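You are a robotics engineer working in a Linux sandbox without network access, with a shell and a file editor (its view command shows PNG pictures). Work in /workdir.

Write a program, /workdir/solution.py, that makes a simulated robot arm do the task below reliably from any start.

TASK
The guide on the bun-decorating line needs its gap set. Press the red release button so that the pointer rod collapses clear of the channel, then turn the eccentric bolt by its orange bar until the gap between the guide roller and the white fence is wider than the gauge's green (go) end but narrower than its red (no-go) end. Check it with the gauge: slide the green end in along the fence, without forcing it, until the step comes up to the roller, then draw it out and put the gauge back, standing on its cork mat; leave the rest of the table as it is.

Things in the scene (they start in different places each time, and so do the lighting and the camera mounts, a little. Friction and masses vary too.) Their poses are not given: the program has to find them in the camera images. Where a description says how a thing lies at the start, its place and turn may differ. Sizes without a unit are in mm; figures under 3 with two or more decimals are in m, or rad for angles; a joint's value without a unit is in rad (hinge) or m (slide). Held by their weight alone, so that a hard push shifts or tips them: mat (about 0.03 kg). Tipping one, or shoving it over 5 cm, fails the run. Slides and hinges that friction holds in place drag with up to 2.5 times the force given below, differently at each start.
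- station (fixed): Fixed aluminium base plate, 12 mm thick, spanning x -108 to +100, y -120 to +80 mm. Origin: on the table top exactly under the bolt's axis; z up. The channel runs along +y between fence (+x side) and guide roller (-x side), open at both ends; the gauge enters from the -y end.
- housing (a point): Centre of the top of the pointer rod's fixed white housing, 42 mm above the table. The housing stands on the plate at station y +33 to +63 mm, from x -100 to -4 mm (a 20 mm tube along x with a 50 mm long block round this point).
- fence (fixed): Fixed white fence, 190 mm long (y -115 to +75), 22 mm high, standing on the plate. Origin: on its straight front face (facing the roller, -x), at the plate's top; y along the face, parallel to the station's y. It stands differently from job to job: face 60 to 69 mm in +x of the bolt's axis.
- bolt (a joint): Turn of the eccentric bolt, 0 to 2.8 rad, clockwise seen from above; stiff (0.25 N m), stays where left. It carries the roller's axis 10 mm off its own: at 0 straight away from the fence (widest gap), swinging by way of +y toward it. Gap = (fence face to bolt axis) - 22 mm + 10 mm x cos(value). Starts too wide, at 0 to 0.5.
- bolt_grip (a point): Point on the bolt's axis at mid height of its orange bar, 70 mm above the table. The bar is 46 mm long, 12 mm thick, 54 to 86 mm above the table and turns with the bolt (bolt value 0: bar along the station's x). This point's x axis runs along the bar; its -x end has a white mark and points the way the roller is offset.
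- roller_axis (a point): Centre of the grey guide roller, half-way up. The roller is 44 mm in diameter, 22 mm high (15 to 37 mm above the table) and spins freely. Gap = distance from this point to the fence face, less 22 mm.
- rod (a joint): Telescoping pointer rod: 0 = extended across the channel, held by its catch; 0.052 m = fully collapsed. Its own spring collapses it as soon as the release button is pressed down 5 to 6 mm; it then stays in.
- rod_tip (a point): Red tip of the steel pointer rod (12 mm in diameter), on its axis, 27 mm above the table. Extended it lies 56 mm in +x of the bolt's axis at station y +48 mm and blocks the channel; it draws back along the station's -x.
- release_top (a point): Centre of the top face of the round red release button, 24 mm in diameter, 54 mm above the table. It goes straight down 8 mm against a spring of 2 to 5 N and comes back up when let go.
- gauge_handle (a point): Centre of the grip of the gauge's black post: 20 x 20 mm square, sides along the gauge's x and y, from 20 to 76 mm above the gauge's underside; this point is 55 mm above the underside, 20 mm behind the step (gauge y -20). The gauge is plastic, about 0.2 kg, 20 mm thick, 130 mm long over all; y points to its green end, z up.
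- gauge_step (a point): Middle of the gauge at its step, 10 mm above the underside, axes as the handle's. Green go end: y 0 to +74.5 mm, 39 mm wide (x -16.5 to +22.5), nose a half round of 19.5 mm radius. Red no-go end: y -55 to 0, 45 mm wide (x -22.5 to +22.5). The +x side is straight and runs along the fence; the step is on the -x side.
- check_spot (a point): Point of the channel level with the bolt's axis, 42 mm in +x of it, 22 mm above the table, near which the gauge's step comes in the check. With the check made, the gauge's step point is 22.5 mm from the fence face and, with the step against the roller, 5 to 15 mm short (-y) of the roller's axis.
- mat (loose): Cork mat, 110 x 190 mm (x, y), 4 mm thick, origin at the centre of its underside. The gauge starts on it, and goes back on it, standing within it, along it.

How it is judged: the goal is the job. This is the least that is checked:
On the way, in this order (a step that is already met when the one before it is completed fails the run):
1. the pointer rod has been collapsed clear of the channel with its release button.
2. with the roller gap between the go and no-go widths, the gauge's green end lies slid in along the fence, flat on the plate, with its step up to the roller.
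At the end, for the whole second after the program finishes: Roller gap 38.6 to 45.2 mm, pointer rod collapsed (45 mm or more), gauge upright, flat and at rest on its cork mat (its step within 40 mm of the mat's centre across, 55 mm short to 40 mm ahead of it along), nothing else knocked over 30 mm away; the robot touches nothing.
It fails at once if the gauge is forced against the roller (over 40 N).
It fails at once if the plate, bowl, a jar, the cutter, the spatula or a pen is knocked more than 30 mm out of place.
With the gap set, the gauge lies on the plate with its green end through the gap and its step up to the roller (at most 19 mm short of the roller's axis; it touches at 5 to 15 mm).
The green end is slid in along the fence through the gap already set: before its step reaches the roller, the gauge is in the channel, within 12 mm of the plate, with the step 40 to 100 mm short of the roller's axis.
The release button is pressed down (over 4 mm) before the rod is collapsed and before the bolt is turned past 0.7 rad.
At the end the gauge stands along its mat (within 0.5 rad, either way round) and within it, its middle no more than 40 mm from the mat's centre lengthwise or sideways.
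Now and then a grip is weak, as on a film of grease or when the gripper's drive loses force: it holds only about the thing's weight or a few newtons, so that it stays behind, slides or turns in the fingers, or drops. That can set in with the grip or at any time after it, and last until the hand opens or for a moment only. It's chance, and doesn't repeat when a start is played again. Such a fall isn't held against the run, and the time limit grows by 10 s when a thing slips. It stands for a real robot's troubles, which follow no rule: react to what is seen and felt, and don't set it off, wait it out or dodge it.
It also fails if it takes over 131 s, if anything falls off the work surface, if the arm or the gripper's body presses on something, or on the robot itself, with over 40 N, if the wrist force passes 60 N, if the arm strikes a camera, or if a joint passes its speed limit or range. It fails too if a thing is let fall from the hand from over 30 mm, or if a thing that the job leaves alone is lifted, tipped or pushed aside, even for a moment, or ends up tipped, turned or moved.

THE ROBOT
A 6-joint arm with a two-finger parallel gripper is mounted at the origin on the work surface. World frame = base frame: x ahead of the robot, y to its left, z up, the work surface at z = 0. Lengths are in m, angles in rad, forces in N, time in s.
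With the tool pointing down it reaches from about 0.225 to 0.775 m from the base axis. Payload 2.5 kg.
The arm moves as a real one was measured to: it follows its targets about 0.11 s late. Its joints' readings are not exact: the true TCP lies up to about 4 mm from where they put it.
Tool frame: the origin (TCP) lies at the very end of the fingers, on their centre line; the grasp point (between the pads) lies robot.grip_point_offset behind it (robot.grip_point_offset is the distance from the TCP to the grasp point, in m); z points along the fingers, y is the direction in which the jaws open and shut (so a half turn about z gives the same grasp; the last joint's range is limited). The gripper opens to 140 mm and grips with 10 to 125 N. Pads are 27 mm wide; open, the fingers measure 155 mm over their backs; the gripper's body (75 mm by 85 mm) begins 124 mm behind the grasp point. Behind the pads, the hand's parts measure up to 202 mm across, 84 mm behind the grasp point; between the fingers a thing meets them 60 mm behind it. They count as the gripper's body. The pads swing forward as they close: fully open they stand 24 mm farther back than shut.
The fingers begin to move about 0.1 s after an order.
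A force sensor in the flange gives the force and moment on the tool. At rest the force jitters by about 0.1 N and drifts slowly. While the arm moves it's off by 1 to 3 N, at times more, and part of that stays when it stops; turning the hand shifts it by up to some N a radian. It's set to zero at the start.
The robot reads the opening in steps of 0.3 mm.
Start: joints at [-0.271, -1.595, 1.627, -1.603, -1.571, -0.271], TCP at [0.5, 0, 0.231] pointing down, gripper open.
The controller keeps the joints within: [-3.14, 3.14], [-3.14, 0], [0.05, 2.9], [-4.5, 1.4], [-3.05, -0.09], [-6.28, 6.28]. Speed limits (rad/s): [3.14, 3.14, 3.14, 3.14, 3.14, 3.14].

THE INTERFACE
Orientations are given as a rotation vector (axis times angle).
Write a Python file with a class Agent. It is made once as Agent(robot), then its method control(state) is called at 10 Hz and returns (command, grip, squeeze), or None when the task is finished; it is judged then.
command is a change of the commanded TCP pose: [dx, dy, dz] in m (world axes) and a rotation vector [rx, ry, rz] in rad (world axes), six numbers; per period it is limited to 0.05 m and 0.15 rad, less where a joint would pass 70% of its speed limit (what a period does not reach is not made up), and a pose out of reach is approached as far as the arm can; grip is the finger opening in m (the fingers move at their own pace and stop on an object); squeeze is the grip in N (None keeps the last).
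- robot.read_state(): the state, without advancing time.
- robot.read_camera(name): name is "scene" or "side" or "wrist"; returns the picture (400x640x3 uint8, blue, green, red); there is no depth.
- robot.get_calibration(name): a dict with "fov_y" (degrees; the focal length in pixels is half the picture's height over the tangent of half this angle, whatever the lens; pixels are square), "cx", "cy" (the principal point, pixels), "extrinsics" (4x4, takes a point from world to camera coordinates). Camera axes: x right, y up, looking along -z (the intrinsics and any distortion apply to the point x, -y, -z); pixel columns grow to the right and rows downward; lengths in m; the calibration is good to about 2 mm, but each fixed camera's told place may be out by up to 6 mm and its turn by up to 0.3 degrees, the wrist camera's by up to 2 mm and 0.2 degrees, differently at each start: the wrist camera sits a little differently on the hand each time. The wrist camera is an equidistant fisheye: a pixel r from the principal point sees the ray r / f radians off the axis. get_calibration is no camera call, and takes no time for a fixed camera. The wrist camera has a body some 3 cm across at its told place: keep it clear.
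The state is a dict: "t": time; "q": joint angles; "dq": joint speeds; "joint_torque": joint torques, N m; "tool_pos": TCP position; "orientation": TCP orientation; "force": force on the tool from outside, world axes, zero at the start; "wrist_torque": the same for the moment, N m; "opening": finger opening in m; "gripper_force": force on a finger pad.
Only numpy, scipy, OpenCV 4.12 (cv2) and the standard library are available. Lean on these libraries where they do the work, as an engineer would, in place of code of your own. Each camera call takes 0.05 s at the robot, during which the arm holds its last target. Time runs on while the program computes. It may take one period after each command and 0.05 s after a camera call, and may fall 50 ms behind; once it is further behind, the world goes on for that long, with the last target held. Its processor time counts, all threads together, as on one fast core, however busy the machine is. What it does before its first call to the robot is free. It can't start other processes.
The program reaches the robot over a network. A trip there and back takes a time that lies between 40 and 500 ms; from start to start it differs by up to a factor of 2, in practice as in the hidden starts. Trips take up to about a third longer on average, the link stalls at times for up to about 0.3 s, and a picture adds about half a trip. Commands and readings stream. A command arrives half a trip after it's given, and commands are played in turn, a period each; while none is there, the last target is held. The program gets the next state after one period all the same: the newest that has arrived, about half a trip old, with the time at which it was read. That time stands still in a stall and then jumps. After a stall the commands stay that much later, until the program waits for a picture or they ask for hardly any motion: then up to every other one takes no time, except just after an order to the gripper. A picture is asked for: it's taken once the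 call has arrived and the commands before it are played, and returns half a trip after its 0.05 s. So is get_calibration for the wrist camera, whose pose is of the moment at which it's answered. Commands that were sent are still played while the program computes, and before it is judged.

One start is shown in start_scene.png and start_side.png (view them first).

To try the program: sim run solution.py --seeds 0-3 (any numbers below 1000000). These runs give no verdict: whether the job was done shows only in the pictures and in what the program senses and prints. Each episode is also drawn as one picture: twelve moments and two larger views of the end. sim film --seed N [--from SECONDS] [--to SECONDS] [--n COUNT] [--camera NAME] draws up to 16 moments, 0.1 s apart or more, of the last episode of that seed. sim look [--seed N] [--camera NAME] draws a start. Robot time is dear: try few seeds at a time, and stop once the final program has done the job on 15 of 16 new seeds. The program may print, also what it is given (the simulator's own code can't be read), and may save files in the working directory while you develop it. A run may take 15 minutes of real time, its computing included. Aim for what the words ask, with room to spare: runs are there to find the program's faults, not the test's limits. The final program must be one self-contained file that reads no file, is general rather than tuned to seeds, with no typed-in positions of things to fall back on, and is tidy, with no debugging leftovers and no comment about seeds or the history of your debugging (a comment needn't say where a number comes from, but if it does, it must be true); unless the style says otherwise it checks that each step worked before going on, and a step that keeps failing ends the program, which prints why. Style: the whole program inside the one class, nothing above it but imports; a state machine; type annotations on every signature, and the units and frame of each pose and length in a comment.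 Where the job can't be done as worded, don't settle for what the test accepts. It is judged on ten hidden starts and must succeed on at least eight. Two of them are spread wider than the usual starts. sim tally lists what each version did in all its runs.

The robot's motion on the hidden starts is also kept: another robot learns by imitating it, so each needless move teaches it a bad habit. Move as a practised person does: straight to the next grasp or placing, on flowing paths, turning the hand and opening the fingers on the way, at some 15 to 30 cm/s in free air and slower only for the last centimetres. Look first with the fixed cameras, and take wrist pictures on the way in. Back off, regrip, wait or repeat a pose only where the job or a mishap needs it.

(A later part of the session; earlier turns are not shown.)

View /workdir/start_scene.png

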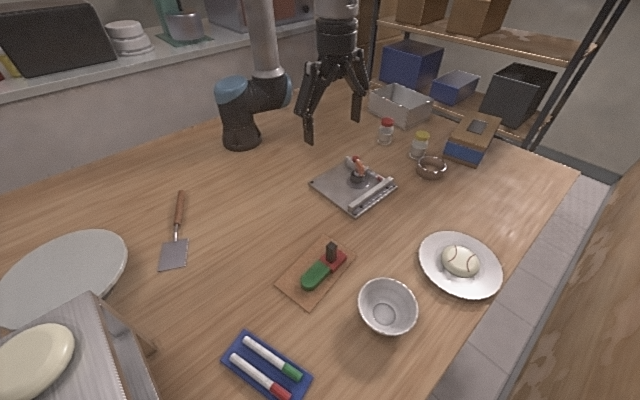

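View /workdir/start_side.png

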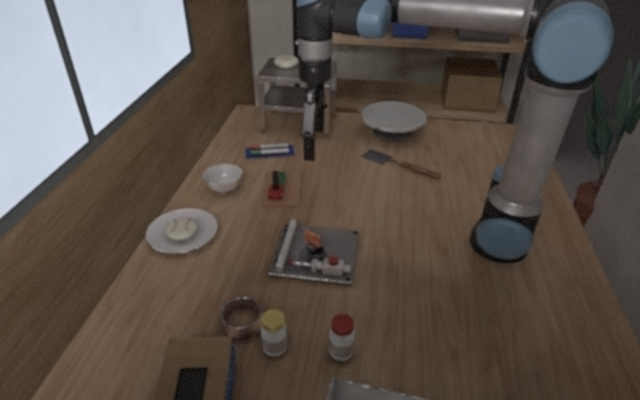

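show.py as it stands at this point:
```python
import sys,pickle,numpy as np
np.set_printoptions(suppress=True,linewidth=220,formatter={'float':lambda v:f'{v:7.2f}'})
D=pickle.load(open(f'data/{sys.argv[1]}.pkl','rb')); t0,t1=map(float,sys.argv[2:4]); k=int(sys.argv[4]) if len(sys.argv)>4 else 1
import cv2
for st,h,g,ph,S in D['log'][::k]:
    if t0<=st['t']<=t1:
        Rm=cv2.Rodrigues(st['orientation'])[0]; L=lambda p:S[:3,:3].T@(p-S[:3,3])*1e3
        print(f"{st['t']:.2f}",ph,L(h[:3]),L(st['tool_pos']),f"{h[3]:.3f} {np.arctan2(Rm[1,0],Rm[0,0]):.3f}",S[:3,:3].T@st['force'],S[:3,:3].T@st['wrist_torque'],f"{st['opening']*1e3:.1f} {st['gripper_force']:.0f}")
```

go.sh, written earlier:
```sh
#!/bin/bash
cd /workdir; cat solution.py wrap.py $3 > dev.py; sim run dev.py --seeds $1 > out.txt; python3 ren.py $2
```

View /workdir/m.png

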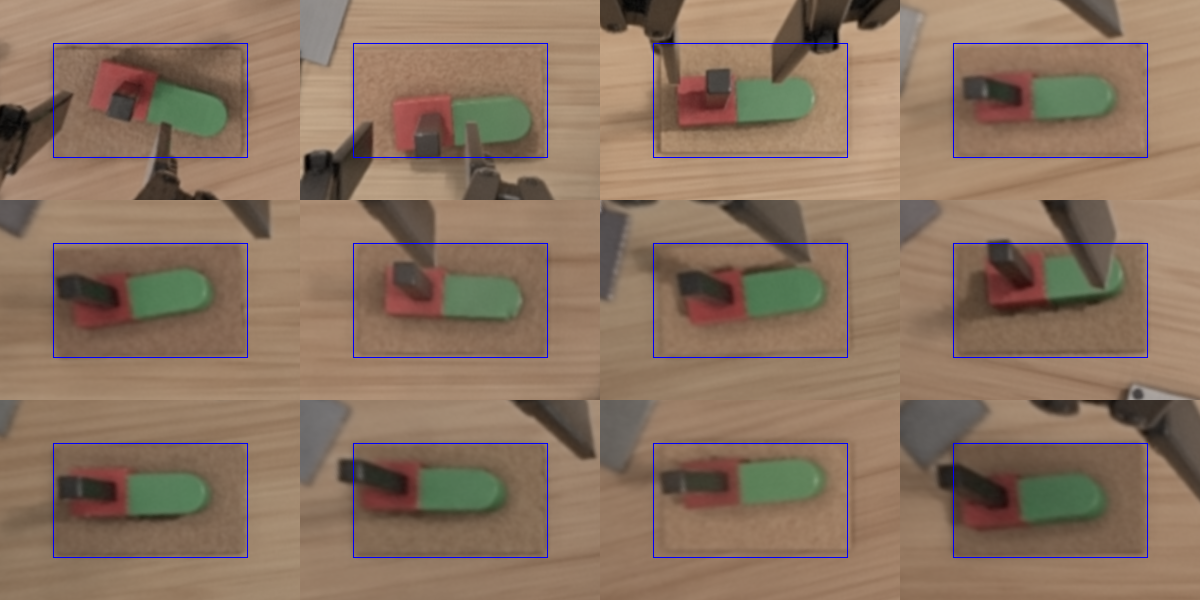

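```bash
cd /workdir; ./go.sh 0,3 b
```

```text
seed 0: stopped at 0.71 s: the program stopped with an error, or used up its computing time (0.71 s)
  peaks (forces smoothed over 0.04 s; joint_speed as a share of its limit): {'wrist_N': 0.02, 'joint_speed': 0.0}
  printed:
    Traceback (most recent call last):
      File "/workdir/dev.py", line 753, in control
        h=_hl.md5(s.D['pics'][0]['im'].tobytes()).hexdigest()[:6]
                  ~~~~~~~~~~~^^^
    IndexError: list index out of range
    Traceback (most recent call last):
      File "/workdir/dev.py", line 748, in control
        try: out=super().control(st)
                 ~~~~~~~~~~~~~~~^^^^
      File "/workdir/dev.py", line 102, in control
        return next(self.steps, None)
      File "/workdir/dev.py", line 115, in _run
        self.phase = yield from states[self.phase]()
                     ^^^^^^^^^^^^^^^^^^^^^^^^^^^^^^^
      File "/workdir/dev.py", line 127, in _survey
        scene, side = self._view("scene"), self._view("side")
                      ~~~~~~~~~~^^^^^^^^^
      File "/workdir/dev.py", line 466, in _view
        image, told = self._picture(name), self.robot.get_calibration(name)
                      ~~~~~~~~~~~~~^^^^^^
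      File "/workdir/dev.py", line 462, in _picture
        return cv2.GaussianBlur(self.robot.read_camera(name).astype(np.float32), (0, 0), 0.7)
                                ~~~~~~~~~~~~~~~~~~~~~~^^^^^^
      File "/workdir/dev.py", line 742, in read_camera
        a.D['pics'].append(dict(name=n,im=im,st=s.r.read_state(),station=a.station.copy(),gauge=a.gauge.copy(),held=a.held.copy(),bolt=a.bolt,fence=a.fence,mat=a.mat.copy(),hand=a.hand.copy(),phase=getattr(a,'phase','')))
                                                                                                                                                    ^^^^^^^
    AttributeError: 'Agent' object has no attribute 'fence'
seed 3: stopped at 0.51 s: the program stopped with an error, or used up its computing time (0.51 s)
  peaks (forces smoothed over 0.04 s; joint_speed as a share of its limit): {'wrist_N': 0.02, 'joint_speed': 0.0}
  printed:
    Traceback (most recent call last):
      File "/workdir/dev.py", line 753, in control
        h=_hl.md5(s.D['pics'][0]['im'].tobytes()).hexdigest()[:6]
                  ~~~~~~~~~~~^^^
    IndexError: list index out of range
    Traceback (most recent call last):
      File "/workdir/dev.py", line 748, in control
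        try: out=super().control(st)
                 ~~~~~~~~~~~~~~~^^^^
      File "/workdir/dev.py", line 102, in control
        return next(self.steps, None)
      File "/workdir/dev.py", line 115, in _run
        self.phase = yield from states[self.phase]()
                     ^^^^^^^^^^^^^^^^^^^^^^^^^^^^^^^
      File "/workdir/dev.py", line 127, in _survey
        scene, side = self._view("scene"), self._view("side")
                      ~~~~~~~~~~^^^^^^^^^
      File "/workdir/dev.py", line 466, in _view
        image, told = self._picture(name), self.robot.get_calibration(name)
                      ~~~~~~~~~~~~~^^^^^^
      File "/workdir/dev.py", line 462, in _picture
        return cv2.GaussianBlur(self.robot.read_camera(name).astype(np.float32), (0, 0), 0.7)
                                ~~~~~~~~~~~~~~~~~~~~~~^^^^^^
      File "/workdir/dev.py", line 742, in read_camera
        a.D['pics'].append(dict(name=n,im=im,st=s.r.read_state(),station=a.station.copy(),gauge=a.gauge.copy(),held=a.held.copy(),bolt=a.bolt,fence=a.fence,mat=a.mat.copy(),hand=a.hand.copy(),phase=getattr(a,'phase','')))
                                                                                                                                                    ^^^^^^^
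    AttributeError: 'Agent' object has no attribute 'fence'
2 run
```

```bash
cd /workdir; sed -i 's/fence=a.fence,mat=a.mat.copy()/fence=list(a.fence_readings),mat=a.mat/' wrap.py; ./go.sh 0,3 b
```

```text
seed 0: ran (43.35 s, 0.82 s of it while the program computed)
  peaks (forces smoothed over 0.04 s; joint_speed as a share of its limit): {'wrist_N': 11.41, 'joint_speed': 0.38}
  printed:
    DBG scores 1.1121160984039307 1.6141927242279053
    DBG wrist [-0.9  -0.45  0.91] [1. 1.]
    DBG fit station [512.1, 174.4, -1.2, -236.4, 422.7] [0.9 0.5 1. ]
    DBG fit station [512.7, 172.5, -0.1, -236.2, 440.8] [0.78 0.62 1.  ]
    DBG rod 0.0
    DBG gap 0.05299414465221696 0.44079099267226873 [0.0661, 0.0658]
    DBG turned to 1.7670537769585506
    DBG fit station [511.8, 172.0, -1.0, -236.7, 1758.4] [0.79 0.62 1.  ]
    DBG rod 0.0
    DBG gap 0.0422353274239655 1.7583614290581235 [0.0661, 0.0658, 0.06620000000000001]
    DBG fit gauge [479.7, -118.0, 3.2, -3682.5, -0.0, -0.3] [-5.5, -0.3, -0.8, -0.1, 0.3, 70.0] [0.84 0.62 1.   0.97]
    DBG mat [ 0.012  0.003  0.     0.24   0.    -0.   ] 0.023651093
    18.6 s, carry_in: the gauge slipped on the way to the channel; going to let_go.
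    DBG found [ 0.48  -0.12   0.    -3.752 -0.     0.   ] 1.5597929954528809
    DBG fit gauge [479.8, -118.4, 3.5, -3681.6, 0.4, -5.2] [1.1, -1.2, -8.5, -3.2, 4.1, 70.9] [1.   0.72 1.   1.  ]
    DBG fit gauge [524.2, 61.2, 75.2, -228.4, -7.7, 4.6] [-0.3, 0.4, -1.6, -8.4, 2.0, 8.2] [0.74 0.56 0.43 0.67]
    DBG 30.04 [0.  0.1 0.4] [0. 0. 0.] [ 1.74 16.02 34.26] 105.6 [0 0 0]
    DBG 30.12 [ 0.1 -0.   1.3] [0. 0. 0.] [ 2.39 18.26 26.65] 103.3 [0 0 0]
    DBG 30.15 [ 0.1 -0.   1. ] [0. 0. 0.] [ 3.12 22.05 23.34] 102.2 [0 0 0]
    DBG 30.27 [0.1 0.  0.1] [0. 0. 0.] [ 3.58 23.69 11.35] 98.5 [0 0 0]
    DBG 30.43 [ 0.  -0.1 -0.8] [0. 0. 0.] [ 3.74 26.28  2.46] 95.6 [0 0 0]
    DBG 30.52 [0.  0.1 0.4] [0. 0. 0.] [ 3.69 30.57  0.78] 94.9 [0 0 0]
    DBG 30.62 [0.1 0.2 0.1] [0.   0.   0.15] [ 3.35 33.84  0.31] 93.3 [0 0 0]
    DBG 30.73 [0.1 0.1 0.8] [0.  0.  0.3] [ 2.76 35.4   0.13] 90.0 [0 0 0]
    DBG 30.81 [0.1 0.1 0.8] [0.   0.   0.45] [ 2.23 37.21  0.05] 86.9 [0 0 0]
    DBG 30.88 [0.1 0.1 0.7] [0.  0.  0.6] [ 1.66 38.62 -0.04] 83.5 [0 0 0]
    DBG 31.04 [ 0.   0.1 -0.4] [0.   0.   0.75] [ 0.65 35.37 -0.19] 75.3 [0 0 0]
    DBG 31.14 [-0.   0.   0.9] [0.15 0.   0.9 ] [ 0.33 34.87 -0.27] 70.0 [0 0 0]
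    DBG 31.2 [ 0.  -0.   0.1] [0.3  0.   1.05] [ 0.25 36.72 -0.34] 67.0 [0 0 0]
    DBG 31.3 [ 0.   0.  -0.1] [0.45 0.   1.2 ] [ 0.21 36.6  -0.48] 62.0 [0 0 0]
    DBG 31.43 [0.1 0.  0.4] [0.6  0.   1.35] [ 0.22 34.96 -0.69] 55.5 [0 0 0]
    DBG 31.53 [0.1 0.  0.8] [0.75 0.   1.5 ] [ 0.22 33.94 -0.83] 50.6 [0 0 0]
    DBG 31.63 [0.1 0.  0.7] [0.9  0.   1.65] [ 0.2  31.02 -0.98] 45.8 [0 0 0]
    DBG 31.72 [0. 0. 0.] [1.05 0.   1.8 ] [ 0.12 27.48 -1.12] 41.7 [0 0 0]
    DBG 31.82 [0.1 0.  0.7] [1.2  0.   1.95] [-2.000e-02  2.297e+01 -1.270e+00] 36.9 [0 0 0]
    DBG 31.82 [0.1 0.  0.7] [1.35 0.   2.1 ] [-2.000e-02  2.332e+01 -1.270e+00] 36.9 [0 0 0]
    DBG 31.97 [0.1 0.2 0.3] [1.35 0.   2.25] [-0.26 16.38 -1.48] 29.6 [0 0 0]
    DBG 32.08 [0.2 0.6 2.6] [1.5 0.  2.4] [-0.52 11.49 -1.55] 24.3 [0 0 0]
    DBG 32.22 [0.4 0.7 4. ] [1.65 0.   2.55] [-0.85  5.89 -1.59] 18.4 [0 0 0]
    DBG 32.32 [0.6 1.3 5. ] [1.8 0.  2.7] [-1.01  4.17 -1.62] 16.3 [0 0 0]
    DBG 32.43 [0.9 1.6 6.8] [1.95 0.   1.52] [-1.26  3.02 -1.67] 14.8 [0 0 1]
    DBG 32.54 [1.4 2.  8.8] [2.1  0.   1.52] [-1.49  2.8  -1.71] 14.3 [0 0 1]
    DBG 32.64 [ 2.1  2.7 11. ] [2.25 0.   1.52] [-1.62  2.83 -1.75] 13.9 [0 0 1]
    DBG 32.72 [ 2.7  3.  12. ] [2.4  0.   1.52] [-1.71  2.94 -1.8 ] 13.7 [0 0 1]
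    DBG 32.82 [ 3.2  3.1 13.4] [1.57 0.   1.52] [-1.88  2.95 -1.86] 13.4 [1 0 1]
    DBG 32.86 [ 3.2  3.1 13.6] [1.57 0.   1.52] [-1.95  3.16 -1.89] 13.2 [1 0 1]
    DBG 32.95 [ 3.6  3.3 13.6] [1.57 0.   1.52] [-2.11  3.2  -1.93] 12.9 [1 0 1]
    DBG 33.12 [1.3 0.7 2.5] [1.57 0.   1.52] [-1.81  2.8  -1.72] 12.2 [1 0 1]
    DBG 33.22 [1.5 0.7 3.1] [1.57 0.   1.52] [-1.9   2.83 -1.72] 11.8 [1 0 1]
    DBG 33.32 [2.  0.8 3.2] [1.57 0.   1.52] [-1.98  2.83 -1.74] 11.5 [1 0 1]
    DBG 33.42 [0.8 0.6 2.7] [1.57 0.   1.52] [-1.83  2.84 -1.71] 11.2 [1 0 1]
    DBG 33.52 [0.1 0.3 1.4] [1.57 0.   1.52] [-1.55  2.79 -1.67] 10.8 [1 0 1]
    DBG 33.63 [0.1 0.4 1.4] [1.57 0.   1.52] [-1.45  2.74 -1.68] 10.4 [1 0 1]
    DBG 33.73 [0.2 0.4 2. ] [1.57 0.   1.52] [-1.44  2.77 -1.68] 10.0 [1 0 1]
    DBG 33.83 [0.2 0.3 1.9] [1.57 0.   1.52] [-1.44  2.77 -1.68] 9.7 [1 0 1]
    DBG 33.93 [0.1 0.4 1.8] [1.57 0.   1.52] [-1.44  2.74 -1.68] 9.3 [1 0 1]
    DBG 34.03 [0.2 0.4 1.9] [1.57 0.   1.52] [-1.44  2.74 -1.68] 9.0 [1 0 1]
    DBG 34.14 [0.1 0.5 1.9] [1.57 0.   1.52] [-1.45  2.72 -1.68] 8.6 [1 0 1]
    DBG 34.24 [-0.2  0.7  1.8] [1.57 0.   1.52] [-1.48  2.75 -1.67] 8.3 [1 0 1]
    DBG 34.34 [-0.7  0.8  1.5] [1.57 0.   1.52] [-1.53  2.77 -1.66] 7.9 [1 0 1]
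    DBG 34.39 [-1.   0.9  1.3] [1.57 0.   1.52] [-1.56  2.96 -1.65] 7.8 [1 0 1]
    DBG 34.39 [-1.   0.9  1.3] [1.57 0.   1.52] [-1.56  3.31 -1.65] 7.8 [1 0 1]
    DBG 34.59 [-1.1  2.2  1.9] [1.57 0.   1.52] [-1.63  3.1  -1.64] 7.2 [1 0 1]
    DBG 34.69 [-1.   3.1  2.7] [1.57 0.   1.52] [-1.66  3.23 -1.62] 7.0 [1 0 1]
    DBG 34.84 [-0.8  4.6  3.1] [1.57 0.   1.52] [-1.7   3.25 -1.6 ] 6.7 [1 0 1]
    DBG fit gauge [555.9, 163.8, 10.6, -228.6, -15.6, 8.8] [0.1, -0.5, 0.7, -16.7, 5.0, 8.3] [0.71 0.53 0.43 0.64]
    DBG check [44.7  2.4 11.6] off -1.14 short 7.4 expected 10.7 True [ True False  True]
    DBG fit gauge [464.3, -123.0, 53.6, -293.1, -10.7, 17.1] [-0.6, 0.2, -0.2, -15.4, 12.5, 7.8] [0.72 0.56 0.43 0.64]
    DBG fit gauge [464.5, -122.6, 2.5, -301.6, 19.4, 14.0] [-0.7, 0.8, -0.7, 14.4, 19.1, -0.7] [0.87 0.66 1.   0.78]
    DBG on mat [ 0.7 -0.8 -0.5] -0.001 0.9997
    Done: gap set to 42.2 mm and checked, gauge back on its mat.
    FILE 88c59b
seed 3: ran (29.1 s, 0.6 s of it while the program computed)
  peaks (forces smoothed over 0.04 s; joint_speed as a share of its limit): {'wrist_N': 13.56, 'joint_speed': 0.51}
  printed:
    DBG scores 1.411948800086975 1.648547649383545
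    DBG wrist [0.14 0.19 0.78] [1. 1.]
    DBG fit station [532.5, 50.2, -0.9, 46.3, 131.8] [0.92 0.5  1.  ]
    DBG fit station [533.3, 49.0, -0.8, 45.5, 154.3] [0.75 0.75 1.  ]
    DBG rod 0.0
    DBG gap 0.04848126291619571 0.1542548576739298 [0.0606, 0.0606]
    DBG turned to 1.223879429267735
    DBG fit station [532.9, 48.8, -0.5, 45.0, 1218.7] [0.79 0.   0.95]
    DBG rod 0.0
    DBG gap 0.04204839802264425 1.2187282131802701 [0.0606, 0.0606, 0.060500000000000005]
    DBG fit gauge [488.6, -266.8, 4.9, 167.9, 0.5, 0.6] [-1.7, -1.5, 0.9, 0.6, 0.5, -6.6] [0.9  0.59 1.   1.  ]
    DBG mat [ 0.005  0.007 -0.    -0.15   0.    -0.   ] 0.050703496
    DBG fit gauge [569.6, -54.9, 51.6, 44.4, -11.6, 13.8] [-1.0, 0.3, -2.7, -11.2, 13.7, -0.6] [0.75 0.53 0.36 0.75]
    DBG 18.54 [-0.   0.2  1.2] [0. 0. 0.] [ 2.39 20.3  29.72] 109.9 [0 0 0]
    DBG 18.65 [0.  0.  0.3] [0. 0. 0.] [ 2.79 20.24 20.51] 105.2 [0 0 0]
    DBG 18.76 [-0.  -0.1 -0.5] [0. 0. 0.] [ 3.23 20.24 11.01] 100.4 [0 0 0]
    DBG 18.87 [ 0.  -0.1  0.3] [0. 0. 0.] [ 3.59 21.99  4.09] 96.8 [0 0 0]
    DBG 18.98 [ 0.  -0.   0.3] [0. 0. 0.] [ 3.57 25.06  0.85] 94.5 [0 0 0]
    DBG 19.08 [-0.   0.1  0.2] [0.   0.   0.15] [ 3.14 27.67  0.24] 92.0 [0 0 0]
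    DBG 19.12 [0.  0.1 0.3] [0.  0.  0.3] [ 2.94 31.42  0.17] 90.9 [0 0 0]
    DBG 19.23 [0.  0.1 0.4] [0.   0.   0.45] [2.080e+00 3.141e+01 3.000e-02] 86.1 [0 0 0]
    DBG 19.33 [-0.1  0.1  0.6] [0.  0.  0.6] [ 1.32 31.49 -0.07] 81.3 [0 0 0]
    DBG 19.46 [-0.1  0.  -0.1] [0.   0.   0.75] [ 0.57 29.83 -0.21] 74.8 [0 0 0]
    DBG 19.58 [-0.   0.   0.2] [0.15 0.   0.9 ] [ 0.25 28.05 -0.42] 68.2 [0 0 0]
    DBG 19.68 [-0.  -0.   0.9] [0.3  0.   1.05] [ 0.19 27.89 -0.58] 63.2 [0 0 0]
    DBG 19.77 [-0.   0.   0.7] [0.45 0.   1.2 ] [ 0.18 28.26 -0.71] 58.7 [0 0 0]
    DBG 19.87 [-0.1  0.   0.7] [0.6  0.   1.35] [ 0.19 28.66 -0.86] 54.3 [0 0 0]
    DBG 19.97 [-0.  -0.   0.9] [0.75 0.   1.5 ] [ 0.14 28.66 -1.  ] 49.5 [0 0 0]
    DBG 20.08 [ 0.   0.  -0.1] [0.9  0.   1.65] [-0.   26.82 -1.18] 43.8 [0 0 0]
    DBG 20.18 [-0.   0.   0.1] [1.05 0.   1.8 ] [-0.15 23.9  -1.33] 39.0 [0 0 0]
    DBG 20.23 [0.  0.  0.2] [1.2  0.   1.95] [-0.21 22.39 -1.39] 37.0 [0 0 0]
    DBG 20.29 [ 0.   0.  -0.6] [1.35 0.   2.1 ] [-0.31 19.5  -1.49] 33.7 [0 0 0]
    DBG 20.46 [0.4 0.4 1.4] [1.5  0.   2.25] [-0.65 11.86 -1.62] 25.7 [0 0 0]
    DBG 20.55 [1.3 0.7 4.6] [1.65 0.   2.4 ] [-0.81  8.01 -1.65] 21.5 [0 0 0]
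    DBG 20.69 [3.1 1.6 7.4] [1.8  0.   1.56] [-1.03  3.7  -1.69] 16.9 [0 0 1]
    DBG 20.77 [3.6 1.9 8.5] [0.87 0.   1.54] [-1.14  2.87 -1.71] 15.7 [1 0 1]
    DBG 20.89 [ 5.4  3.  11.8] [0.87 0.   1.54] [-1.35  2.53 -1.74] 15.0 [1 0 1]
    DBG 20.98 [ 7.3  3.8 14.2] [0.87 0.   1.51] [-1.47  2.67 -1.76] 14.8 [1 0 1]
    DBG fit gauge [570.9, 45.1, 10.2, 40.6, -3.7, 17.6] [-0.5, -0.1, -0.2, -3.1, 17.5, -4.5] [0.72 0.56 0.36 0.72]
    DBG check [37.7 -5.4 10.7] off 0.37 short 14.8 expected 11.0 True [ True False  True]
    DBG fit gauge [492.4, -269.5, 55.5, 18.2, -20.1, 20.2] [0.5, -0.3, 1.2, -20.1, 20.1, 0.2] [0.72 0.56 0.36 0.72]
    DBG fit gauge [491.3, -268.4, 3.1, 4.6, 17.6, 17.2] [-0.8, 0.9, -1.8, 17.8, 17.0, -13.3] [0.9  0.66 1.   0.83]
    DBG on mat [-0.6  0.9 -1.6] 0.013 0.9997
    Done: gap set to 42.0 mm and checked, gauge back on its mat.
    FILE db30e5
seed 0 drawn, picture: /workdir/pics/film_22_0.png
seed 3 drawn, picture: /workdir/pics/film_22_3.png
2 run
```

```bash
cd /workdir; for s in 0 3; do python3 show.py b_$s 5 8 | grep -v reach | cut -c1-150 | head -22; done; python3 show.py b_0 16.5 22.5 2
```

View /workdir/pics/film_22_0.png

```text
5.30 press [ -59.74   53.17   96.93] [ -60.15   54.38  106.24] -0.540 -0.512 [   2.19   -0.52   -0.66] [  -0.05   -0.08   -0.03] 0.0 0
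5.34 press [ -59.08   51.19   81.62] [ -60.15   54.38  106.24] -0.585 -0.512 [   2.22   -0.90   -0.28] [  -0.03   -0.07   -0.03] 0.0 0
5.44 press [ -58.41   49.21   66.23] [ -60.15   54.39  106.24] -0.631 -0.512 [   1.71   -0.68   -0.16] [  -0.03   -0.07   -0.02] 0.0 0
5.61 press [ -58.05   48.14   57.39] [ -60.15   54.38  106.24] -0.656 -0.512 [   2.23   -0.62   -0.24] [  -0.04   -0.07   -0.02] 0.0 0
5.64 press [ -58.00   48.00   54.95] [ -60.15   54.38  106.24] -0.659 -0.512 [   2.18   -0.69   -0.52] [  -0.04   -0.08   -0.02] 0.0 0
5.74 press [ -58.00   48.00   53.23] [ -60.09   54.33  105.92] -0.659 -0.513 [   2.68   -0.71    0.10] [  -0.03   -0.09   -0.03] 0.0 0
5.88 press [ -58.00   48.00   51.50] [ -59.63   53.67   99.89] -0.659 -0.532 [   2.89   -1.14    2.10] [  -0.00   -0.09   -0.02] 0.0 0
5.98 press [ -58.00   48.00   49.77] [ -59.06   52.13   87.75] -0.659 -0.568 [   2.71    0.43    1.35] [  -0.01   -0.07   -0.01] 0.0 0
6.09 press [ -58.00   48.00   48.05] [ -58.59   49.97   71.78] -0.659 -0.614 [   3.25   -0.06   -1.62] [  -0.04   -0.09   -0.02] 0.0 0
6.19 press [ -58.00   48.00   46.71] [ -58.39   48.52   61.16] -0.659 -0.644 [   3.23   -1.81   -1.29] [  -0.08   -0.11   -0.03] 0.0 0
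6.29 press [ -58.00   48.00   46.08] [ -58.12   48.11   56.98] -0.659 -0.655 [   2.86   -1.34    0.00] [  -0.03   -0.12   -0.03] 0.0 0
6.33 press [ -58.00   48.00   46.00] [ -58.09   48.05   56.10] -0.659 -0.657 [   2.71   -1.03    0.31] [  -0.02   -0.10   -0.03] 0.0 0
6.41 press [ -58.00   48.00   46.00] [ -58.04   48.00   54.42] -0.659 -0.659 [   3.24   -0.71    0.04] [  -0.03   -0.11   -0.03] 0.0 0
6.61 press [ -58.00   48.00   46.00] [ -57.98   48.03   51.06] -0.659 -0.659 [   1.65   -1.21    2.95] [  -0.22    0.32   -0.02] 0.0 2
6.67 inspect [ -58.00   48.00   48.25] [ -57.98   48.02   49.94] -0.659 -0.659 [   1.33   -1.15    3.95] [  -0.25    0.41   -0.02] 0.0 2
6.73 inspect [ -58.00   48.00   63.70] [ -57.99   48.03   48.96] -0.659 -0.659 [   1.61   -1.34    3.98] [  -0.28    0.44   -0.02] 0.0 2
6.83 inspect [ -56.70   46.93   87.30] [ -57.98   48.03   47.52] -0.659 -0.659 [   0.98   -1.24    3.32] [  -0.26    0.38   -0.02] 0.0 2
6.99 inspect [ -47.04   38.93  102.75] [ -57.99   48.03   46.33] -0.659 -0.659 [   1.31   -1.03    3.94] [  -0.28    0.43   -0.02] 0.0 2
7.02 inspect [ -29.00   24.00  105.00] [ -57.98   48.03   46.28] -0.659 -0.659 [   0.87   -1.28    3.75] [  -0.28    0.44   -0.01] 0.0 2
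7.09 inspect [ -10.96    9.07  105.00] [ -57.98   48.03   46.21] -0.659 -0.659 [   0.59   -1.21    3.68] [  -0.29    0.46   -0.02] 0.0 2
7.29 inspect [  -1.30    1.07  105.00] [ -58.03   48.00   46.72] -0.659 -0.659 [   0.87   -1.26    2.97] [  -0.29    0.41   -0.02] 0.0 2
7.42 inspect [   0.00    0.00  105.00] [ -58.11   47.93   54.64] -0.659 -0.659 [   2.01   -1.11   -1.69] [  -0.06   -0.08   -0.03] -0.0 0
5.01 press [ -58.00   48.00   46.08] [ -58.08   47.97   55.73] -0.086 -0.087 [  -0.19   -0.62   -1.15] [   0.00    0.00    0.00] 0.0 0
5.09 press [ -58.00   48.00   46.00] [ -58.05   48.00   53.88] -0.086 -0.086 [   0.55   -0.91   -0.51] [  -0.01    0.00   -0.00] 0.0 0
5.25 press [ -58.00   48.00   46.00] [ -57.99   48.00   51.17] -0.086 -0.086 [  -1.27   -0.12    2.06] [   0.04    0.50   -0.00] 0.0 1
5.34 press [ -58.00   48.00   46.00] [ -57.99   48.00   49.63] -0.086 -0.086 [  -1.78    0.00    2.69] [   0.04    0.61   -0.01] 0.0 2
5.44 inspect [ -58.00   48.00   48.25] [ -58.00   47.99   48.04] -0.086 -0.085 [  -1.64   -0.26    3.91] [   0.04    0.70   -0.01] 0.0 2
5.54 inspect [ -58.00   48.00   63.70] [ -58.00   48.00   46.86] -0.086 -0.085 [  -0.97   -0.49    2.64] [   0.04    0.57    0.01] 0.0 2
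5.62 inspect [ -56.70   46.93   87.30] [ -58.00   48.00   46.39] -0.086 -0.085 [  -1.07   -0.26    2.88] [   0.05    0.60   -0.01] 0.0 2
5.72 inspect [ -47.04   38.93  102.75] [ -58.00   48.00   46.17] -0.086 -0.085 [  -0.92   -0.85    3.65] [   0.05    0.64   -0.00] 0.0 2
5.84 inspect [ -29.00   24.00  105.00] [ -58.04   48.01   46.82] -0.086 -0.085 [  -1.31   -0.71    2.68] [   0.05    0.58    0.00] 0.0 2
5.94 inspect [ -10.96    9.07  105.00] [ -58.10   48.00   52.70] -0.086 -0.086 [   1.42    0.25   -1.37] [  -0.00   -0.29   -0.01] 0.0 0
6.03 inspect [  -1.30    1.07  105.00] [ -57.83   47.92   61.95] -0.086 -0.086 [  -0.65    0.17   -2.44] [   0.02    0.03   -0.00] 0.0 0
6.13 inspect [   0.00    0.00  105.00] [ -57.00   47.11   77.89] -0.086 -0.085 [  -1.18   -0.10   -0.81] [   0.13    0.18    0.01] 0.0 0
6.23 inspect [   0.00    0.00  105.00] [ -50.33   42.07   95.39] -0.086 -0.085 [  -2.44    0.03    1.71] [   0.07    0.13   -0.01] 11.9 0
6.35 inspect [   0.00    0.00  105.00] [ -35.48   29.95  103.76] -0.086 -0.085 [  -1.24    1.82   -1.12] [   0.06    0.10   -0.01] 41.0 0
6.44 turn [  -0.69    1.18  103.84] [ -20.66   18.13  104.94] -0.086 -0.085 [   0.66   -0.75   -0.97] [  -0.11   -0.12   -0.00] 55.9 0
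7.14 turn [  -0.57    0.98   96.20] [  -0.71    1.21  104.86] -0.090 -0.086 [  -0.88    0.20   -0.31] [  -0.00    0.01   -0.01] 55.9 0
7.24 turn [  -0.35    0.61   81.93] [  -0.71    1.21  104.86] -0.097 -0.086 [  -0.35   -0.06   -0.29] [   0.00    0.00   -0.01] 55.9 0
7.32 turn [  -0.13    0.23   67.67] [  -0.71    1.21  104.86] -0.104 -0.086 [  -0.63    0.12   -0.42] [   0.01    0.01   -0.01] 55.9 0
7.42 turn [  -0.02    0.03   60.02] [  -0.70    1.21  104.84] -0.108 -0.086 [  -0.64   -0.01    0.06] [   0.01    0.01   -0.00] 55.9 0
7.56 turn [   0.00    0.00   59.00] [  -0.49    1.13  102.98] -0.109 -0.087 [   0.26   -0.63    0.24] [  -0.01   -0.01    0.00] 55.9 0
7.58 turn [   0.00    0.00   59.00] [  -0.49    1.10  101.70] -0.109 -0.087 [   0.16   -0.98    0.11] [  -0.02   -0.00   -0.01] 55.9 0
7.67 turn [   0.00    0.00   59.00] [  -0.19    0.86   93.94] -0.109 -0.091 [   0.00   -0.66    1.19] [  -0.00   -0.00    0.01] 55.9 0
16.69 grasp [  42.73 -270.30   40.14] [  40.18 -269.40   91.80] -3.683 2.549 [  -4.41   -9.36    0.49] [  -0.34    0.11    0.03] 55.9 0
16.89 grasp [  42.73 -270.30   40.14] [  41.63 -269.92   60.84] -3.683 2.580 [  -1.05  -10.24   -0.24] [  -0.35    0.07    0.04] 55.9 0
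17.11 grasp [  42.73 -270.30   40.14] [  42.46 -270.24   41.79] -3.683 2.599 [  -2.65   -9.45    0.67] [  -0.34    0.08    0.03] 55.9 0
17.28 grasp [  42.73 -270.30   40.14] [  42.68 -270.29   40.16] -3.683 2.601 [  -2.63   -9.63   -0.06] [  -0.34    0.09    0.03] 38.0 0
17.48 carry_in [  42.73 -270.30   46.68] [  42.85 -270.26   40.23] -3.683 2.601 [  -2.14   -9.79    0.48] [  -0.21   -0.04    0.05] 19.3 25
17.68 carry_in [  42.73 -270.30   77.07] [  42.81 -270.26   40.21] -3.683 2.601 [  -2.42   -9.81   -0.42] [  -0.26   -0.06    0.01] 19.7 16
17.90 carry_in [  42.73 -270.30  107.46] [  42.81 -270.26   40.19] -3.683 2.601 [  -2.35   -9.74    0.25] [  -0.25   -0.04    0.02] 19.7 14
18.09 carry_in [  42.66 -268.10  114.00] [  42.50 -270.20   42.75] -3.630 2.601 [  -2.79   -9.84   -1.20] [  -0.22    0.04    0.03] 19.7 13
18.30 carry_in [  42.40 -258.67  114.00] [  42.62 -270.24   65.54] -3.406 2.601 [  -0.90   -9.84   -1.40] [  -0.25    0.04    0.04] 19.3 12
18.48 carry_in [  42.17 -250.72  114.00] [  43.01 -270.35   95.90] -3.218 2.601 [  -2.21  -10.45   -0.88] [  -0.32    0.06    0.04] 0.0 0
18.70 let_go [  42.17 -250.72  114.00] [  42.92 -269.28  112.98] -3.218 2.627 [  -2.08  -10.26   -0.59] [  -0.34    0.09    0.02] 0.0 0
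18.89 let_go [  42.17 -250.72  122.48] [  42.59 -263.71  113.99] -3.218 2.759 [  -0.65  -10.59   -0.00] [  -0.40    0.03    0.03] 0.0 0
19.08 find_gauge [  42.17 -250.72  130.96] [  42.28 -254.28  114.00] -3.218 2.980 [  -1.18  -10.60   -0.92] [  -0.32    0.01    0.02] 0.0 0
19.17 reach_gauge [  42.20 -250.95  130.82] [  42.20 -251.74  114.00] -3.223 3.039 [  -0.51  -10.10   -0.08] [  -0.28    0.03    0.01] 0.0 0
21.22 reach_gauge [  42.89 -256.66  127.45] [  42.17 -250.72  130.96] -3.362 3.065 [   0.17  -10.58   -0.05] [  -0.35    0.01    0.01] 55.9 0
21.41 reach_gauge [  44.12 -266.74  121.47] [  42.17 -250.72  130.96] -3.608 3.066 [  -0.66  -10.19    0.16] [  -0.35    0.01    0.01] 55.9 0
21.56 reach_gauge [  44.81 -272.45  118.09] [  42.19 -250.89  130.88] -3.747 3.062 [  -0.20  -10.38   -0.45] [  -0.34   -0.01    0.01] 55.9 0
21.81 reach_gauge [  44.84 -272.68  117.96] [  42.76 -255.16  128.36] -3.752 2.956 [  -0.29   -9.49   -0.17] [  -0.31    0.01    0.03] 55.9 0
22.02 grasp [  44.82 -272.66  117.13] [  43.89 -264.64  122.72] -3.752 2.726 [  -2.37   -9.81    0.14] [  -0.35    0.06    0.03] 55.9 0
```

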